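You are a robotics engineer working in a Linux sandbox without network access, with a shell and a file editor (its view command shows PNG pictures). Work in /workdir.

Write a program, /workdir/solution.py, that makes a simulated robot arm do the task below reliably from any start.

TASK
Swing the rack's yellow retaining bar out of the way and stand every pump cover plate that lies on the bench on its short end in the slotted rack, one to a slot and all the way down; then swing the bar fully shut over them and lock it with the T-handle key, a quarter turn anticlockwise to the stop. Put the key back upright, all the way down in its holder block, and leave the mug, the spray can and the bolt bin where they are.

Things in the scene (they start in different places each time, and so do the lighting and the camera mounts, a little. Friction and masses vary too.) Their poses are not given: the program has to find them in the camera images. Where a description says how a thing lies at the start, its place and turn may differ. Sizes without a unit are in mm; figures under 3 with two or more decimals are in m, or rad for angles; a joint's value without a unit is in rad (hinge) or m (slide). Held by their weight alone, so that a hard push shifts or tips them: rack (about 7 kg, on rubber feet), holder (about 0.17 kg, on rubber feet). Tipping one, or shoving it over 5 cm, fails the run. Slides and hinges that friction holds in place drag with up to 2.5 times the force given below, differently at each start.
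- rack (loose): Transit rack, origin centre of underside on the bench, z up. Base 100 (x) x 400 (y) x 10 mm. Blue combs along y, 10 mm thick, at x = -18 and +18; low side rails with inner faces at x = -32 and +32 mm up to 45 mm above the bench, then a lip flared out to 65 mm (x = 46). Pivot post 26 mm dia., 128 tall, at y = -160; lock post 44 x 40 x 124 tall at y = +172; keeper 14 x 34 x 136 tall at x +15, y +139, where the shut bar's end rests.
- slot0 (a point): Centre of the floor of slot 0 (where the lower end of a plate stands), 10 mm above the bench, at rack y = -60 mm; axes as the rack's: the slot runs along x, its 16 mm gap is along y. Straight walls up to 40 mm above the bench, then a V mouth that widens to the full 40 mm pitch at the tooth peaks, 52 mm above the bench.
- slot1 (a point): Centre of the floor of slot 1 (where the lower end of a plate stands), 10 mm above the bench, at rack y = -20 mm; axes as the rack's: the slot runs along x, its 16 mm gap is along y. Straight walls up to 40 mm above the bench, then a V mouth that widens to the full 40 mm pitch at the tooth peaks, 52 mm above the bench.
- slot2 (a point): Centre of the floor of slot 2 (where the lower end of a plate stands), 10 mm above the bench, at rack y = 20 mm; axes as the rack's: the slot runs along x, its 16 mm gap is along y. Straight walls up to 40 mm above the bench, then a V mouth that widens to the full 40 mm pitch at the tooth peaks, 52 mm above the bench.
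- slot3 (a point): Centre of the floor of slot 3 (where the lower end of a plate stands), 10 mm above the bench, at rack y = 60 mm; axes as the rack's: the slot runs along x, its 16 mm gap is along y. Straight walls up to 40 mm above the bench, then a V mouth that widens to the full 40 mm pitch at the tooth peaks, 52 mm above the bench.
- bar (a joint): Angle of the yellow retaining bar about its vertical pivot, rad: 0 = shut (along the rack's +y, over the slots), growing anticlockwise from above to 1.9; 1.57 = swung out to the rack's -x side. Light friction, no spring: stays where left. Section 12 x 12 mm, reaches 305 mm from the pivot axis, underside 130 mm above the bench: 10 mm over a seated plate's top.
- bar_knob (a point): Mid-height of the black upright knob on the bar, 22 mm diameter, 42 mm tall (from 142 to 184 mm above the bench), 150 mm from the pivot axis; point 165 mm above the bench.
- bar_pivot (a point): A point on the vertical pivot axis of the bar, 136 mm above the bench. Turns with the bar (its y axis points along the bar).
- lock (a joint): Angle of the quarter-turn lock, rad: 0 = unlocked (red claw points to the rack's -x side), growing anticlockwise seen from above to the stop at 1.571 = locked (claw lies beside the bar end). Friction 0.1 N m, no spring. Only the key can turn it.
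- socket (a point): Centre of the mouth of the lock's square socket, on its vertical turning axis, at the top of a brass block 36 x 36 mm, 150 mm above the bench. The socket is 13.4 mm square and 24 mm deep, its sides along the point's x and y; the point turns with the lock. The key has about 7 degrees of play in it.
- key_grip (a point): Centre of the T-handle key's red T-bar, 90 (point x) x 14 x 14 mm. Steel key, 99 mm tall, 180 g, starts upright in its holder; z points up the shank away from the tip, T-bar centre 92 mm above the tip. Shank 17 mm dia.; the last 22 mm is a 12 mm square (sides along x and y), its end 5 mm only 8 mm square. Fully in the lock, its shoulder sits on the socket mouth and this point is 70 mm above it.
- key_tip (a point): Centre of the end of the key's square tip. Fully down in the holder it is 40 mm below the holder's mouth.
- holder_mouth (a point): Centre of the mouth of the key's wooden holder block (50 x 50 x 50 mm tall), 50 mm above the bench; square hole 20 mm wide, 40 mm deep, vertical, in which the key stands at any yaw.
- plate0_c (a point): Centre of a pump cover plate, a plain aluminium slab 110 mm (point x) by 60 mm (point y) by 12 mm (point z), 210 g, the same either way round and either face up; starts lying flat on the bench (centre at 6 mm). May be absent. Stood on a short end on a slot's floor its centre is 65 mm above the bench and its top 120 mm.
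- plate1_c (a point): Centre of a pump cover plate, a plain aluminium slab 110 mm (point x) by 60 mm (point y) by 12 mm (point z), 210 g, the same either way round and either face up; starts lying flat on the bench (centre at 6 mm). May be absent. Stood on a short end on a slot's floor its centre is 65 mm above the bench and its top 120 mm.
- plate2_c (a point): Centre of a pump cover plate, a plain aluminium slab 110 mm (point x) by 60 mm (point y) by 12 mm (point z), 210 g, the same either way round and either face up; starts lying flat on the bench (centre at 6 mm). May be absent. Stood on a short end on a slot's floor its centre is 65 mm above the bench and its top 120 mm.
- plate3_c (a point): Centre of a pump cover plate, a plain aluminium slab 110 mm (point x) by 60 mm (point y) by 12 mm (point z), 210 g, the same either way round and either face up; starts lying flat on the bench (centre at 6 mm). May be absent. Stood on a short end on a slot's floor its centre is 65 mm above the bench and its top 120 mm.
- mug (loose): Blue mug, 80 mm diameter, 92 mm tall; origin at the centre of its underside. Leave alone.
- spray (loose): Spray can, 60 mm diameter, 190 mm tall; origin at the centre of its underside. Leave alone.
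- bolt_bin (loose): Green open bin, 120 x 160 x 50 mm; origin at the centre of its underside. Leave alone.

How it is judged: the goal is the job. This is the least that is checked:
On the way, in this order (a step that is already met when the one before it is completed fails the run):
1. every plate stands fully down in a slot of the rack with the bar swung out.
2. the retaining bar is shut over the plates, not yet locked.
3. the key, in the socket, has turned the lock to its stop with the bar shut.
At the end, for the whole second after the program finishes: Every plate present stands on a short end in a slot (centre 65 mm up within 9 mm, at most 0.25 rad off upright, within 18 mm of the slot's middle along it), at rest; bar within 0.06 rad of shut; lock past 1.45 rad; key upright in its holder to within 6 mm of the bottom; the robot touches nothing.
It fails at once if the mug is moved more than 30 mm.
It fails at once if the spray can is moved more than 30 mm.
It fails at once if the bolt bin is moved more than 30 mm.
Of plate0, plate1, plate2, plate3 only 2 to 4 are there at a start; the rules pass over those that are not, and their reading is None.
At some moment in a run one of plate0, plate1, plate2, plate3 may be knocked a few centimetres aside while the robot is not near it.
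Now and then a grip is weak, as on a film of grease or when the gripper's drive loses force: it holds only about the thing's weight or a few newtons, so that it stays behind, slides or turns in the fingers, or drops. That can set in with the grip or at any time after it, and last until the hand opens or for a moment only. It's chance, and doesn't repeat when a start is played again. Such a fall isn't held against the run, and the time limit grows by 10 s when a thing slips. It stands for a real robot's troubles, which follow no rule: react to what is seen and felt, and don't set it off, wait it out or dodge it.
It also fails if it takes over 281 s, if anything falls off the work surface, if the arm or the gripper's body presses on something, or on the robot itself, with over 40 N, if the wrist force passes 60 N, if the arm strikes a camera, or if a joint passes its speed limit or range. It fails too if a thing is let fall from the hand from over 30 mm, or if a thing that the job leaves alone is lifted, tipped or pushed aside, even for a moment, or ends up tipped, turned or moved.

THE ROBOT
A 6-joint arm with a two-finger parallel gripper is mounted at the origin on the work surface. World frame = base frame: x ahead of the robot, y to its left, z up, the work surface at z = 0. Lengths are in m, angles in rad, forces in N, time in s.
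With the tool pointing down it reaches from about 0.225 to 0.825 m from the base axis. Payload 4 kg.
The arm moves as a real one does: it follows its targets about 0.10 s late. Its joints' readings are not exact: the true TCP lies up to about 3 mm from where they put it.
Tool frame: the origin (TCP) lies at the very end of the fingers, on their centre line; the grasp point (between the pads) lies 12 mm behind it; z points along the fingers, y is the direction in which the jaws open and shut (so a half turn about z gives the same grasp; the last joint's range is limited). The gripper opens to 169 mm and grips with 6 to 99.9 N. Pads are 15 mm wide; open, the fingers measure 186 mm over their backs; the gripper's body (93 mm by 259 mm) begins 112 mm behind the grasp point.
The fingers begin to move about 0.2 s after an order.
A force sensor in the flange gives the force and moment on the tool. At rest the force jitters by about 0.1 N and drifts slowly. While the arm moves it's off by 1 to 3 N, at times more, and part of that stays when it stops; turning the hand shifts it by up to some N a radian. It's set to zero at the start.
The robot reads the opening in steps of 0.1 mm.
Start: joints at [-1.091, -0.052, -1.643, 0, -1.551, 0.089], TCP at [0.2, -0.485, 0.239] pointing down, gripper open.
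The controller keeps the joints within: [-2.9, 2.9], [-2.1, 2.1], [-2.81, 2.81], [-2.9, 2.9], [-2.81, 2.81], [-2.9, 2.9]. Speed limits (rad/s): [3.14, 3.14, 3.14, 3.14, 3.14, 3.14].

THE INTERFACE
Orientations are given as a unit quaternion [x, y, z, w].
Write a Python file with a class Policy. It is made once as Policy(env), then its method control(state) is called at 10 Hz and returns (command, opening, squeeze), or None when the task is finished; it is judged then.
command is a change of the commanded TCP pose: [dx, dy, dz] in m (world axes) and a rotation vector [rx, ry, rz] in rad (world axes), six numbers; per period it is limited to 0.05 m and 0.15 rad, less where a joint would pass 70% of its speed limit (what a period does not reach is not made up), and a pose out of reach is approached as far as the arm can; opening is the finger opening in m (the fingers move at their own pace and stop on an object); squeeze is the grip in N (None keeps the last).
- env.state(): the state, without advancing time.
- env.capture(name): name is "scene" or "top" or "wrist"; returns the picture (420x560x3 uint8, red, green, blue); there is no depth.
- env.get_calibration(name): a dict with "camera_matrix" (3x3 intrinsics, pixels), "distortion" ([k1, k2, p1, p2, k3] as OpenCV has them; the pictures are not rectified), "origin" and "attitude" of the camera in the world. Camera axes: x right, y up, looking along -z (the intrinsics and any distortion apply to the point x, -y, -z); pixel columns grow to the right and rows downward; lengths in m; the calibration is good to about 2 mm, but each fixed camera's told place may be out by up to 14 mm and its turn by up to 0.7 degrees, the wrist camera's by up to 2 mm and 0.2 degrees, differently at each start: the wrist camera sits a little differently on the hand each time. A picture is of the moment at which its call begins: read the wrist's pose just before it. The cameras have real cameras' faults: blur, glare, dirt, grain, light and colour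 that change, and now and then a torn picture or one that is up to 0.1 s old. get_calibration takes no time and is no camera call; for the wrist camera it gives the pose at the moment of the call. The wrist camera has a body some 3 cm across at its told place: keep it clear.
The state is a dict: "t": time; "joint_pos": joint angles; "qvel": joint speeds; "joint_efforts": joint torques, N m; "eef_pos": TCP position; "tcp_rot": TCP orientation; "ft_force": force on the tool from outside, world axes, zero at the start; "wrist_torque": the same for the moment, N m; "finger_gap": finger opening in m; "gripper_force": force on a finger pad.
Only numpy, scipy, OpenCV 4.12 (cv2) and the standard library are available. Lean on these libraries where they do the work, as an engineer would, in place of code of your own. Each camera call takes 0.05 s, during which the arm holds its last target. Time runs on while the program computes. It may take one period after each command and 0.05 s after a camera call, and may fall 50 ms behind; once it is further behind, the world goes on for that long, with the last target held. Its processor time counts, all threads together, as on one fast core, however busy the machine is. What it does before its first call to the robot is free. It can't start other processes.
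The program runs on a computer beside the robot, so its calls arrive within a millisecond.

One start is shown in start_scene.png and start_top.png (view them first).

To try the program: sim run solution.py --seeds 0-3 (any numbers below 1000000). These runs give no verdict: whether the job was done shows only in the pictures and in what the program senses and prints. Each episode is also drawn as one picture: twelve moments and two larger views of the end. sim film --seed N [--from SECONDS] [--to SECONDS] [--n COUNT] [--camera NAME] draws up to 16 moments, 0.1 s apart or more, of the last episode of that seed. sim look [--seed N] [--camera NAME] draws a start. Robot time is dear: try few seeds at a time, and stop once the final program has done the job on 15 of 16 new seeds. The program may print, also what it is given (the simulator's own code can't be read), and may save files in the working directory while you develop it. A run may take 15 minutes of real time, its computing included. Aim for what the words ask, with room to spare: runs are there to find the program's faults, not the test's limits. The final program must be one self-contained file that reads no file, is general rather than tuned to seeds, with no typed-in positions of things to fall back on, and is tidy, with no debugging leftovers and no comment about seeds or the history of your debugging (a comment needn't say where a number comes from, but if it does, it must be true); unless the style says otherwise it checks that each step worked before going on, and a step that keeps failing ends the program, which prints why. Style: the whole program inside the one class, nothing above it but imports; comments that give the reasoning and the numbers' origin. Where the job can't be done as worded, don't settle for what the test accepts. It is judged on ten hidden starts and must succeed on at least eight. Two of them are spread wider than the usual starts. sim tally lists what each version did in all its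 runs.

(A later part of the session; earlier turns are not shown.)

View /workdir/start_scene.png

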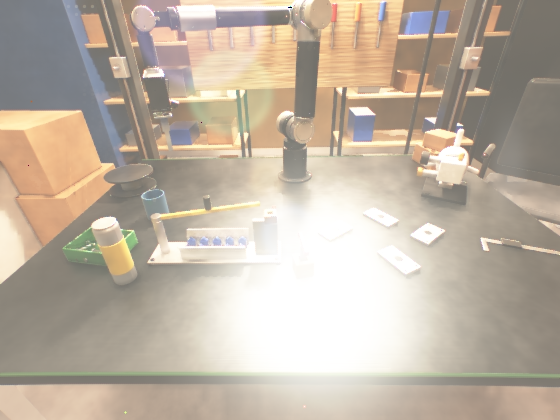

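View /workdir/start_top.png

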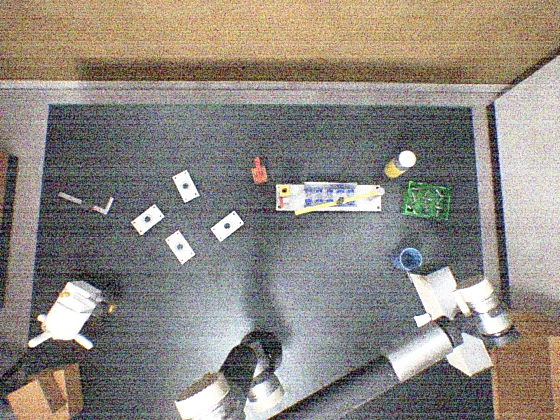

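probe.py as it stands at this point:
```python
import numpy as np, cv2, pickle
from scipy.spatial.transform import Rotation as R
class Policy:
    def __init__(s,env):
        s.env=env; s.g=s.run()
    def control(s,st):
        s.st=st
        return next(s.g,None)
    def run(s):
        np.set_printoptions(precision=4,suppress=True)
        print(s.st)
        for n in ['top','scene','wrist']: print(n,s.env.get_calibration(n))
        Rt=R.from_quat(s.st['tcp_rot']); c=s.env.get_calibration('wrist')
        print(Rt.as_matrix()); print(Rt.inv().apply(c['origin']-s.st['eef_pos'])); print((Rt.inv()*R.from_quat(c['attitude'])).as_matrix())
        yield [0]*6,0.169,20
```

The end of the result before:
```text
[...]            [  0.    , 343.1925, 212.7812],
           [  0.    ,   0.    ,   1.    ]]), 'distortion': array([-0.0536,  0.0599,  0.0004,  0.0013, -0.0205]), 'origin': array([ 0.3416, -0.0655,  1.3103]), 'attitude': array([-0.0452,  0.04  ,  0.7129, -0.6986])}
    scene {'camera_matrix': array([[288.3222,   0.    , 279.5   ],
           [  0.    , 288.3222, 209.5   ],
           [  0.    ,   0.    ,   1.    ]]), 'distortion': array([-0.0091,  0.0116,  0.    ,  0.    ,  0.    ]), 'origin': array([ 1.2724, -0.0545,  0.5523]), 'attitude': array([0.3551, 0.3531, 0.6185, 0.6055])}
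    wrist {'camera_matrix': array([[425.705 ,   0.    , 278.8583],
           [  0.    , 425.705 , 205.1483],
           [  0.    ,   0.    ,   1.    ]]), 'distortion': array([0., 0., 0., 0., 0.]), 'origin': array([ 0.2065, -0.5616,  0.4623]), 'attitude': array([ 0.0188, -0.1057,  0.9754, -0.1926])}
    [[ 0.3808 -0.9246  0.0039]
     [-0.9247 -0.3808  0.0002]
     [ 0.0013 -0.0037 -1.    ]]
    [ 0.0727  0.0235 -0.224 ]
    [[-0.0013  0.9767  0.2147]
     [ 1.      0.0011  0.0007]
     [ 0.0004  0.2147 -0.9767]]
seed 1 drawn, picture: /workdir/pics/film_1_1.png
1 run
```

```bash
cd /workdir; cat > probe.py <<'E'
import numpy as np, cv2, pickle, time
from scipy.spatial.transform import Rotation as R
class Policy:
    def __init__(s,env):
        s.env=env; s.g=s.run(); s.log=[]; s.pics=[]; s.op=0.169
    def control(s,st):
        s.st=st
        if not s.log: s.p=st['eef_pos'].copy(); s.R=R.from_quat(st['tcp_rot'])
        s.log.append((st,s.p.copy(),s.R.as_quat(),s.env.get_calibration('wrist')))
        return next(s.g,None)
    def move(s,p,Rg,v=0.25,w=0.7):
        p0=s.p.copy();R0=s.R; rv=(Rg*R0.inv()).as_rotvec()
        n=int(max(np.linalg.norm(p-p0)/v,np.linalg.norm(rv)/w)*15)+3
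        for i in range(1,n+1):
            u=.5-.5*np.cos(np.pi*i/n)
            pn=p0+u*(p-p0);Rn=R.from_rotvec(u*rv)*R0
            c=np.r_[pn-s.p,(Rn*s.R.inv()).as_rotvec()]; s.p=pn;s.R=Rn
            yield c,s.op,20
        for i in range(5): yield np.zeros(6),s.op,20
    def snap(s,n):
        c=s.env.get_calibration(n); st=s.env.state(); s.pics.append((n,c,st,s.env.capture(n)))
    def down(s,yaw,t=0): return R.from_euler('z',yaw)*R.from_euler('x',np.pi)*R.from_euler('y',t)
    def run(s):
        for i in range(3): s.snap('top'); s.snap('scene')
        A=np.array
        yield from s.move(A([.25,-.42,.36]),s.down(-1))
        for p,y in [([.48,-.2,.36],0),([.5,.05,.36],0),([.5,.3,.36],0),([.5,.3,.2],0),([.55,.1,.24],0),([.5,-.08,.24],0),([.5,-.2,.24],0),([.5,-.15,.24],1.57)]:
            yield from s.move(A(p),s.down(y)); s.snap('wrist'); s.snap('wrist')
        if KIN:
          for p,y,t in [([.5,.2,.25],0,0),([.5,.2,.2],-1.2,.8),([.6,.25,.2],0,.6),([.4,.2,.2],0.3,-.6),([.5,.2,.25],1.5,0.5)]:
            yield from s.move(A(p),s.down(y,t)); s.snap('wrist');s.snap('scene')
          s.op=0.06
          for i in range(15): yield np.zeros(6),s.op,20
          s.snap('wrist');s.snap('scene')
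          s.op=0.0
          for i in range(15): yield np.zeros(6),s.op,20
          s.snap('wrist');s.snap('scene')
        pickle.dump((s.log,s.pics),open('/workdir/d/p_%d.pkl'%int(abs(s.pics[0][1]['origin'][0])*1e6),'wb'))
KIN=True
E
sim run probe.py --seeds 1; ls d
```

```bash
cd /workdir; for s in $(seq 4 19); do sim look --seed $s --camera top; done >/dev/null; python3 -c "
import cv2,numpy as np
im=[cv2.imread(f'pics/look_{i}.png')[80:400,30:530] for i in range(10,26)]
cv2.imwrite('m.png',np.vstack([np.hstack(im[4*i:4*i+4]) for i in range(4)]))"
```

View /workdir/m.png

```text
seed 1: ran (45.2 s)
  peaks (forces smoothed over 0.04 s; joint_speed as a share of its limit): {'wrist_N': 1.89, 'joint_speed': 0.32}
seed 1 drawn, picture: /workdir/pics/film_2_1.png
1 run
p_341632.pkl
```

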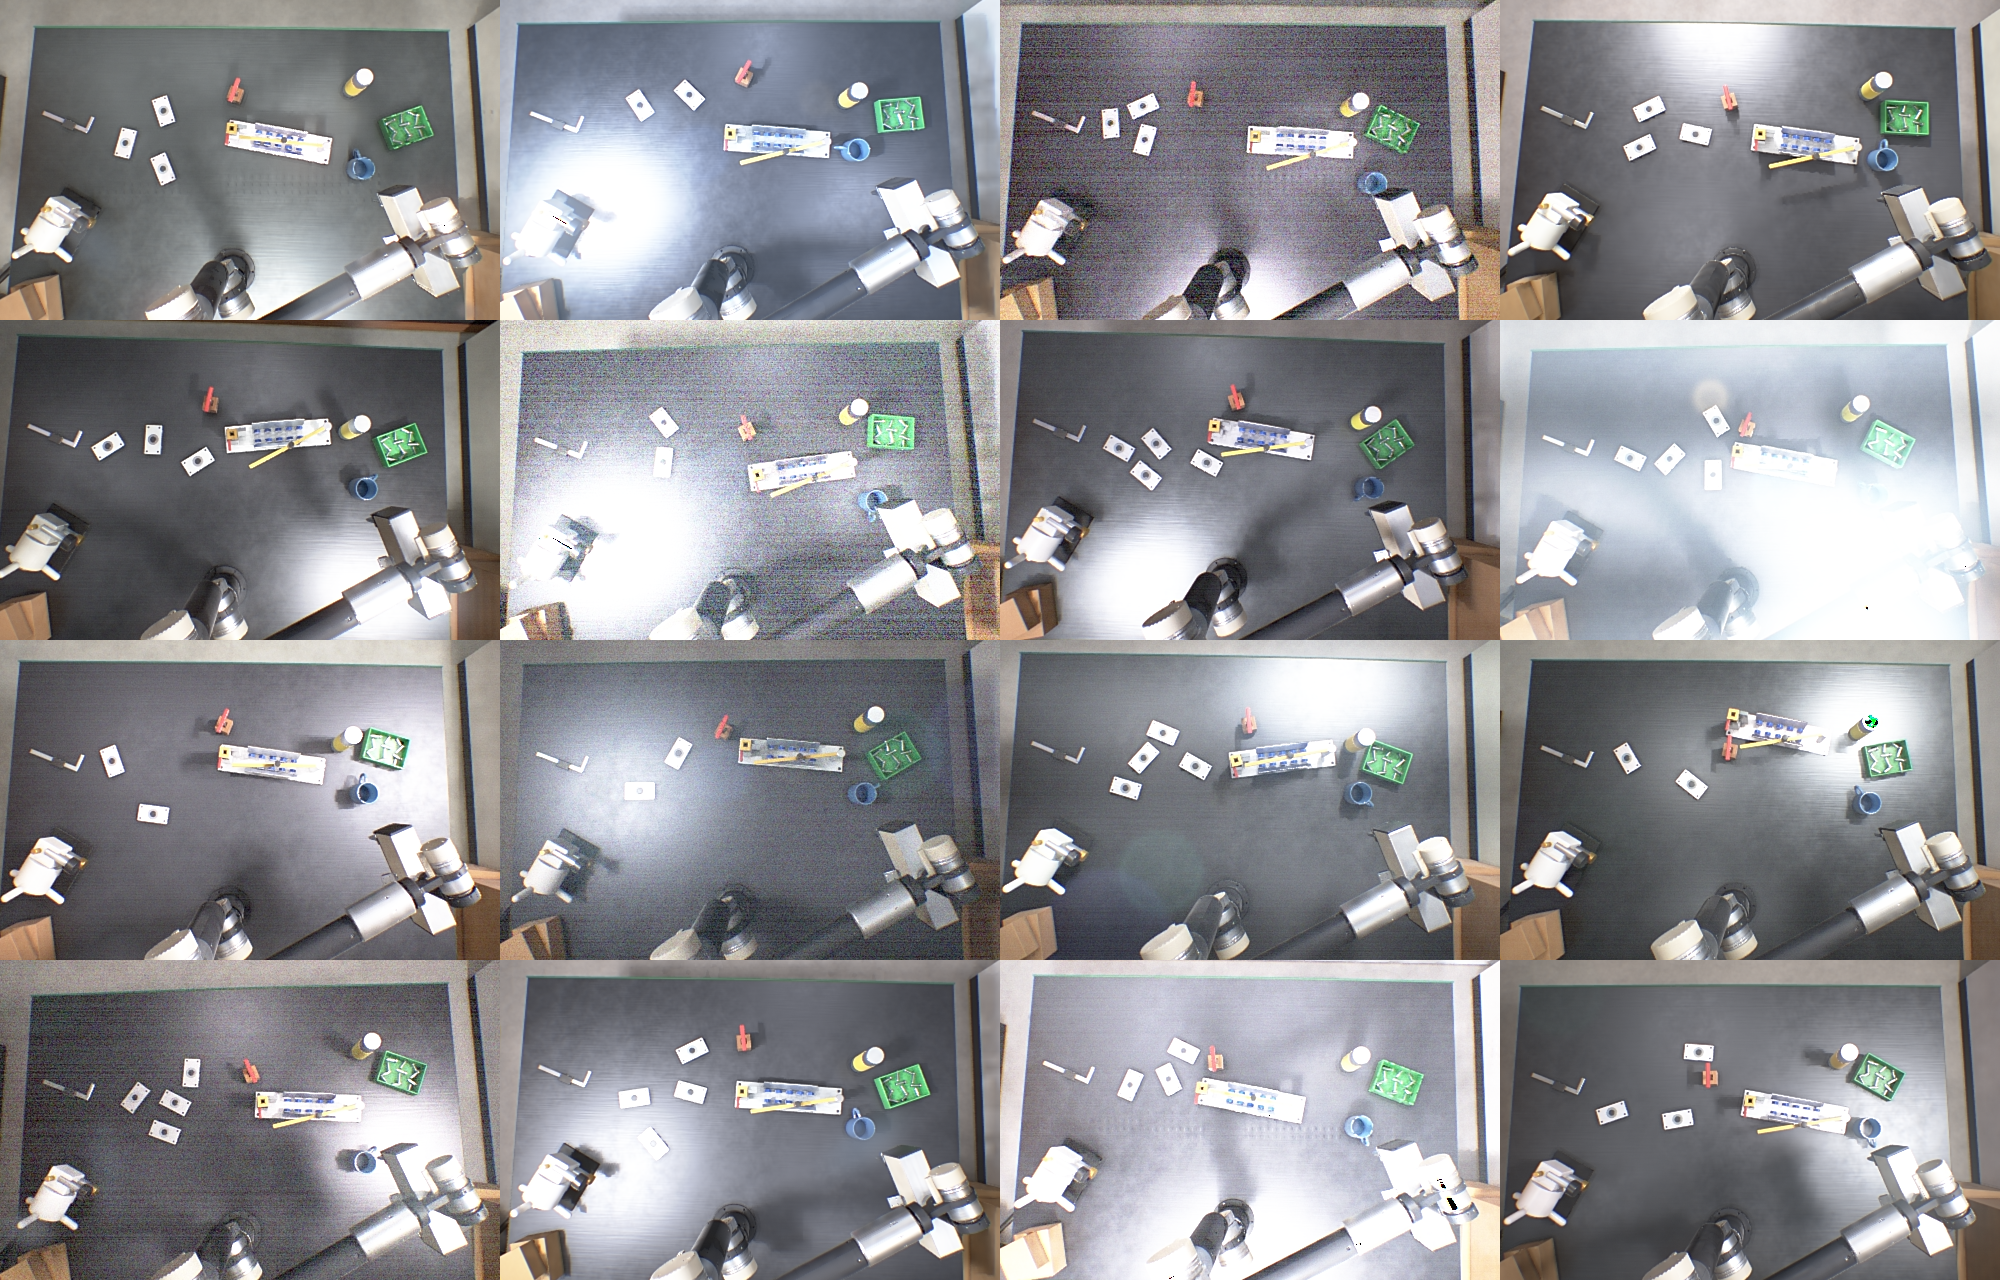

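```bash
cd /workdir; cat > kin.py <<'E'
import pickle,numpy as np,cv2
from scipy.spatial.transform import Rotation as R
from scipy.optimize import least_squares
np.set_printoptions(precision=4,suppress=True,linewidth=150)
log,pics=pickle.load(open('d/p_341632.pkl','rb'))
w=[p[3][:,:,::-1] for p in pics if p[0]=='wrist']; sc=[p[3][:,:,::-1] for p in pics if p[0]=='scene']
im=w[0:16:2]+[w[17],w[-2],w[-1],sc[-6]]
cv2.imwrite('m.png',np.vstack([np.hstack(im[3*i:3*i+3]) for i in range(4)]))
Q=np.array([l[0]['joint_pos'] for l in log]);P=np.array([l[0]['eef_pos'] for l in log]);RR=R.from_quat([l[0]['tcp_rot'] for l in log])
print(Q.min(0),Q.max(0))
def fk(x,Q,ax):
    T=R.identity(len(Q));p=np.zeros((len(Q),3))
    for i in range(6):
        p=p+T.apply(x[3*i:3*i+3]);T=T*R.from_rotvec(Q[:,i,None]*ax[i])
    return p+T.apply(x[18:21]),T
import itertools
best=[]
for s in itertools.product([1,-1],repeat=5):
  for a4 in (0,2):
    ax=np.zeros((6,3));ax[0,2]=1;ax[1,1]=s[0];ax[2,1]=s[1];ax[3,a4]=s[2];ax[4,1]=s[3];ax[5,a4]=s[4]
    _,T=fk(np.zeros(21),Q,ax); D=T.inv()*RR
    best.append(((D*D.mean().inv()).magnitude().mean(),ax,D.mean().as_matrix()))
best.sort(key=lambda b:b[0]);print(best[0],best[1][0]);ax=best[0][1]
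r=least_squares(lambda x:np.r_[(fk(x,Q,ax)[0]-P).ravel(),1e-4*x],np.zeros(21));print(r.x.reshape(7,3),np.abs(r.fun).max())
for l in log[::12]:
    st,p,q,c=l;Rt=R.from_quat(st['tcp_rot'])
    print(round(st['t'],1),(st['eef_pos']-p)*1e3,(Rt*R.from_quat(q).inv()).as_rotvec()*1e3,Rt.inv().apply(c['origin']-st['eef_pos'])*1e3,st['ft_force'],st['finger_gap'])
E
python3 kin.py
```

View /workdir/m.png

```text
[-1.0913 -0.2026 -2.0246 -0.7324 -1.9929 -1.7729] [ 0.9266  0.3203 -1.2416  0.4928 -0.8954  2.2047]
(np.float64(2.1879312613390768e-16), array([[ 0.,  0.,  1.],
       [ 0.,  1.,  0.],
       [ 0., -1.,  0.],
       [ 0.,  0.,  1.],
       [ 0., -1.,  0.],
       [ 0.,  0.,  1.]]), array([[-1., -0., -0.],
       [ 0., -1.,  0.],
       [-0., -0.,  1.]])) 0.19853744750345448
[[-0.      0.      0.1171]
 [ 0.      0.002   0.1171]
 [-0.      0.002   0.4069]
 [-0.      0.002   0.2722]
 [ 0.     -0.0263  0.2722]
 [-0.     -0.0263  0.1956]
 [-0.      0.      0.1956]] 4.068999956929724e-05
0.0 [0. 0. 0.] [0. 0. 0.] [  72.7149   23.547  -223.9934] [0. 0. 0.] 0.169065
1.5 [-1.2792 -0.0236 -0.0427] [-0.9715  3.5643  2.7708] [  72.7157   23.5526 -223.9829] [ 0.5734  0.2771 -0.077 ] 0.168948
2.7 [-11.8213 -10.3005   0.5603] [ -2.5774   3.5733 -46.0436] [  72.7207   23.5484 -223.9997] [0.4961 0.3328 0.4968] 0.168948
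3.9 [-9.6834 -5.5588 -0.0728] [ -3.2947   3.5055 -26.9515] [  72.7207   23.5449 -223.9938] [ 0.7297  3.423  -0.0592] 0.168948
5.2 [-1.1429 -8.8278  0.8487] [-4.0589 -0.1256 -5.3279] [  72.7165   23.5395 -223.9943] [1.2894 3.1314 0.1977] 0.168948
6.4 [-3.1763 -9.2527 -0.3819] [-3.1708  0.565   3.719 ] [  72.72     23.5437 -223.9885] [1.1113 4.3291 0.37  ] 0.168948
7.7 [ -1.4689 -11.1667   0.2343] [-3.9327  1.7512 -2.4324] [  72.7168   23.5473 -224.0008] [1.3896 2.5606 0.2244] 0.168948
8.9 [-1.5491 -7.6877  0.1291] [-3.6098  0.8703  1.5932] [  72.7156   23.5363 -223.9966] [ 0.99    3.5067 -0.3536] 0.168948
10.2 [-1.0565  0.2439 16.0468] [-4.2269  2.0432  0.2294] [  72.7102   23.5533 -223.9897] [1.6383 3.9848 1.4796] 0.168948
11.4 [-1.4626  0.0732  0.4162] [-3.2814  1.1054  0.1676] [  72.7216   23.5453 -223.9905] [1.5909 3.7702 0.4077] 0.168948
12.7 [-5.7431  9.9358 -4.754 ] [-4.3033  5.5434 -2.1991] [  72.713    23.5508 -223.995 ] [0.9762 3.6078 0.7559] 0.168948
14.0 [ 2.3596 12.6566  0.4444] [-3.5998  1.2931  2.9994] [  72.7137   23.5389 -223.9745] [ 1.7569  4.3615 -0.0023] 0.168948
15.2 [-1.5506 -0.4391  0.2717] [-4.3989  1.5304 -0.2106] [  72.7135   23.5458 -223.9818] [ 1.498   3.7048 -0.0572] 0.168948
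16.5 [-2.6991  7.0111 -0.2039] [-2.8308  2.7329 -5.3669] [  72.7152   23.5531 -223.9966] [ 1.2122  3.5679 -0.2376] 0.168948
17.8 [-0.4893 -1.1939  0.5043] [ -3.8434   0.4498 -26.205 ] [  72.7101   23.5517 -223.9948] [0.9645 4.2072 0.026 ] 0.168948
19.0 [-0.5014 -2.4243  1.0005] [ -4.5282  -2.6799 -58.7539] [  72.7236   23.541  -223.991 ] [-0.1473  5.3647 -0.2904] 0.168948
20.2 [-0.6384 -2.3335  1.1549] [ -4.7692  -4.3158 -26.6955] [  72.7248   23.549  -223.9896] [-2.4821  6.2769  0.4996] 0.168948
21.5 [-1.4206 -0.5748  0.1823] [-1.3834 -3.7722  2.6881] [  72.7131   23.5445 -223.9935] [-3.0171  5.3525  0.3528] 0.168948
22.7 [ -0.6991 -10.7746  -0.127 ] [-0.8402 -4.8016 51.9279] [  72.7182   23.5522 -223.9875] [-1.5131  4.8534  0.1583] 0.168948
23.9 [-3.3273 -9.0234 -1.1936] [-1.1569  0.4743 48.7914] [  72.7185   23.5507 -223.9865] [0.7541 4.3084 0.3671] 0.168948
25.1 [-1.9535  0.3282  0.0205] [-2.9656  1.5704  0.2171] [  72.7189   23.5536 -223.9892] [ 1.6256  3.3929 -0.1015] 0.168948
26.4 [-2.2849 -1.1355  1.7238] [ 6.8904 23.5727 30.0377] [  72.7161   23.5436 -224.0062] [1.3791 3.2434 0.2634] 0.168948
27.6 [-1.2469  2.2167  3.6663] [21.6967 28.974  47.7246] [  72.7194   23.5495 -223.998 ] [0.631  2.7971 1.9539] 0.168948
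28.8 [-1.7834  0.313   0.2744] [4.3553 6.8814 5.5884] [  72.7228   23.5497 -223.9998] [-0.8726  2.8579  2.0062] 0.168948
30.1 [-3.4315 -2.2488  0.2499] [ -3.3     -1.2666 -34.6534] [  72.7151   23.5506 -223.9891] [-1.6045  2.9779  1.629 ] 0.168948
31.3 [-6.1779  0.0288  1.5747] [-12.281   -6.3587 -45.0068] [  72.7177   23.5512 -223.9873] [-0.916   3.1909  1.6528] 0.168948
32.5 [-2.4498 -0.8434 -0.8524] [-7.3057  2.4036 -0.4225] [  72.7225   23.5443 -223.9909] [-1.1262  3.6601  1.5977] 0.168948
33.8 [5.1174 2.5219 0.5922] [  3.306  -39.3088 -10.1173] [  72.7177   23.5512 -223.9895] [0.3857 4.0101 1.0394] 0.168948
35.0 [ 8.3815  2.956  -0.0485] [  6.4193 -52.6678  -9.1718] [  72.7147   23.5508 -223.9921] [ 1.9943  3.9829 -0.4266] 0.168948
36.2 [-1.4144 -0.0006  0.2869] [-3.0307  0.1049  2.2614] [  72.713    23.5409 -223.9974] [ 1.9164  4.9537 -2.0575] 0.168948
37.5 [-4.4128  0.4623 -0.9375] [-28.1644  18.8313 -27.8607] [  72.719    23.5398 -223.9999] [ 1.286   5.9477 -1.6108] 0.168948
38.7 [-5.7872  1.2496 -0.9006] [-37.1324  21.4961 -31.2251] [  72.7138   23.5465 -224.0034] [-1.4765  5.7493  0.824 ] 0.168948
39.9 [-3.4805 -1.8923  0.7162] [-16.3857  -0.1741  -5.3296] [  72.7161   23.546  -223.9943] [-3.528   4.3253  1.2645] 0.168948
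41.2 [-1.4751 -0.0753  0.1807] [-1.5907 -3.1489 -1.542 ] [  72.7176   23.5458 -223.9944] [-2.9779  4.6035  1.7479] 0.10413
42.5 [-1.4723 -0.0753  0.1809] [-1.584  -3.088  -1.6788] [  72.7182   23.545  -223.9942] [-3.0805  4.5142  1.481 ] 0.060021
43.7 [-1.4654 -0.0726  0.1802] [-1.5817 -3.1066 -1.6746] [  72.7161   23.5425 -223.9957] [-3.1164  4.4759  1.4416] 0.000468
```

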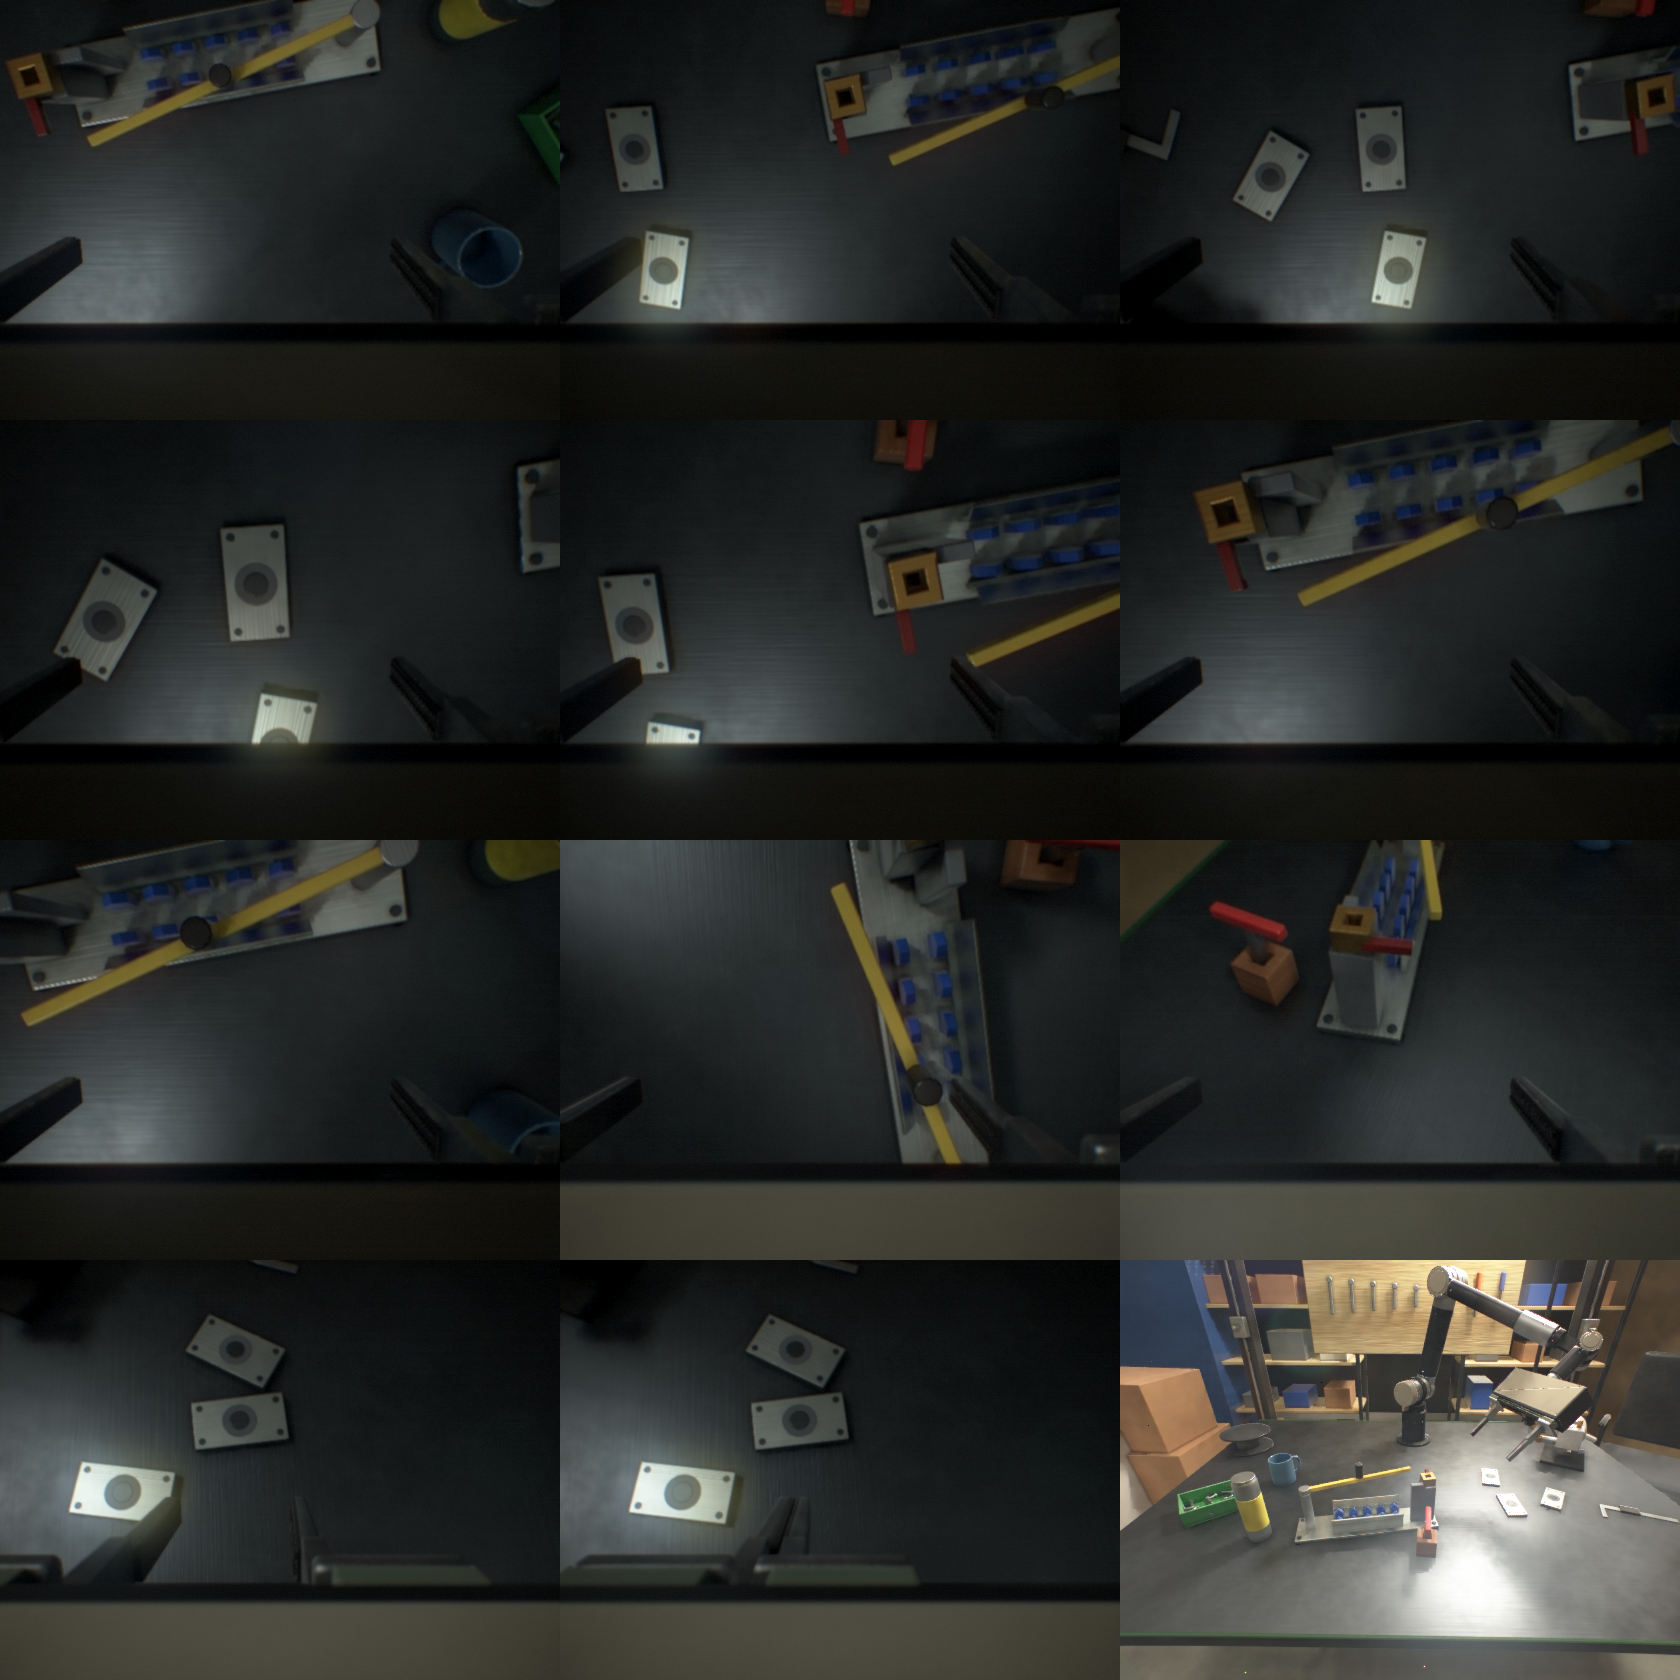

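```bash
cd /workdir; python3 - <<'E'
s=open('probe.py').read()
a=s.index("    def run(s):")
s=s[:a]+'''    def run(s):
        A=np.array
        for i in range(4): yield np.zeros(6),s.op,20
        s.p=s.st['eef_pos'].copy(); s.R=R.from_quat(s.st['tcp_rot'])
        for i in range(2): s.snap('top'); s.snap('scene')
        for p,y in [([.47,-.22,.45],0),([.47,.05,.45],0),([.47,.32,.45],0),([.47,-.1,.27],0)]:
            yield from s.move(A(p),s.down(y,.14),v=.45,w=1.2); s.snap('wrist'); s.snap('wrist')
        if KIN:
          s.op=0.06
          yield from s.move(A([.33,-.05,.25]),s.down(0))
          yield from s.move(A([.33,-.05,.012]),s.down(0))
          f0=s.st['ft_force'].copy()
          for i in range(60):
            f=s.st['ft_force']-f0; print(round(s.p[2]*1e3,2),round(s.st['eef_pos'][2]*1e3,2),f.round(2))
            if f[2]>15: break
            s.p[2]-=.0004
            yield A([0,0,-.0004,0,0,0]),s.op,20
          for i in range(8):
            f=s.st['ft_force']-f0; print(round(s.p[2]*1e3,2),round(s.st['eef_pos'][2]*1e3,2),f.round(2))
            yield np.zeros(6),s.op,20
          yield from s.move(A([.33,-.05,.05]),s.down(0))
        pickle.dump((s.log,s.pics),open('/workdir/d/s_%d.pkl'%int(abs(s.pics[0][1]['origin'][0])*1e6),'wb'))
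KIN=False
'''
open('probe.py','w').write(s); open('probe2.py','w').write(s.replace('KIN=False','KIN=True'))
E
sim run probe2.py --seeds 2; for s in 5 9 11 15 18 6 0; do sim run probe.py --seeds $s | head -1; done; ls -tr d
python3 -c "
import pickle,glob,os,cv2,numpy as np
rows=[]
for f in sorted(glob.glob('d/s_*'),key=os.path.getmtime):
    l,p=pickle.load(open(f,'rb')); rows.append(np.hstack([x[3][:330,:,::-1] for x in p[4::2]]))
cv2.imwrite('m.png',np.vstack(rows[:4]));cv2.imwrite('m2.png',np.vstack(rows[4:]))"
```

View /workdir/m.png

View /workdir/m2.png

```text
seed 2: ran (19.4 s)
  peaks (forces smoothed over 0.04 s; joint_speed as a share of its limit): {'wrist_N': 19.35, 'joint_speed': 0.29}
  printed:
    12.0 12.29 [0. 0. 0.]
    11.6 12.16 [ 0.17 -0.16  0.44]
    11.2 11.75 [0.19 0.31 0.12]
    10.8 11.32 [-0.06  0.18  0.22]
    10.4 10.91 [ 0.16 -0.07  0.19]
    10.0 10.52 [0.11 0.14 0.37]
    9.6 10.12 [-0.03  0.09  0.18]
    9.2 9.72 [-0.2   0.18  0.44]
    8.8 9.31 [-0.04 -0.15  0.54]
    8.4 8.92 [-0.06 -0.06  0.4 ]
    8.0 8.51 [-0.26 -0.15  0.37]
    7.6 8.11 [ 0.03 -0.06  0.15]
    7.2 7.72 [0.09 0.   0.14]
    6.8 7.31 [0.37 0.13 0.17]
    6.4 6.92 [ 0.13 -0.1   0.01]
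    6.0 6.52 [0.35 0.03 0.17]
    5.6 6.12 [0.21 0.03 0.11]
    5.2 5.71 [0.4  0.32 0.2 ]
    4.8 5.32 [0.28 0.1  0.1 ]
    4.4 4.91 [ 0.16 -0.02  0.14]
    4.0 4.52 [0.27 0.35 0.26]
    3.6 4.11 [0.31 0.24 0.27]
    3.2 3.7 [0.06 0.23 0.01]
    2.8 3.3 [0.18 0.27 0.25]
    2.4 2.91 [0.11 0.43 0.24]
    2.0 2.51 [-0.28  0.6   0.31]
    1.6 2.12 [-0.08  0.49  0.2 ]
    1.2 1.72 [-0.02  0.44  0.25]
    0.8 1.32 [0.03 0.37 0.53]
    0.4 0.91 [-0.07  0.58  0.62]
    0.0 0.51 [-0.27  0.36  0.51]
    -0.4 0.11 [0.06 0.34 0.75]
    -0.8 0.07 [-0.16  0.52  5.08]
    -1.2 0.02 [-0.17  0.81  8.12]
    -1.6 0.0 [-0.41  0.76 11.12]
    -2.0 -0.01 [-1.19  0.82 14.69]
    -2.4 -0.05 [-1.83  0.9  18.15]
    -2.4 -0.05 [-1.83  0.9  18.15]
    -2.4 -0.05 [-2.15  0.77 19.8 ]
    -2.4 -0.04 [-2.12  0.88 19.66]
    -2.4 -0.05 [-2.02  0.95 19.65]
    -2.4 -0.05 [-2.21  0.99 19.71]
    -2.4 -0.05 [-2.13  1.18 19.81]
    -2.4 -0.05 [-2.17  0.99 19.84]
    -2.4 -0.06 [-2.16  0.98 19.7 ]
seed 2 drawn, picture: /workdir/pics/film_3_2.png
1 run
seed 5: ran (10.1 s)
seed 9: ran (10.1 s)
seed 11: ran (10.1 s)
seed 15: ran (10.1 s)
seed 18: ran (10.2 s)
seed 6: ran (10.1 s)
seed 0: ran (10.1 s)
p_341632.pkl
s_360074.pkl
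s_355739.pkl
s_361216.pkl
s_348385.pkl
s_357595.pkl
s_368655.pkl
s_379368.pkl
s_369032.pkl
```

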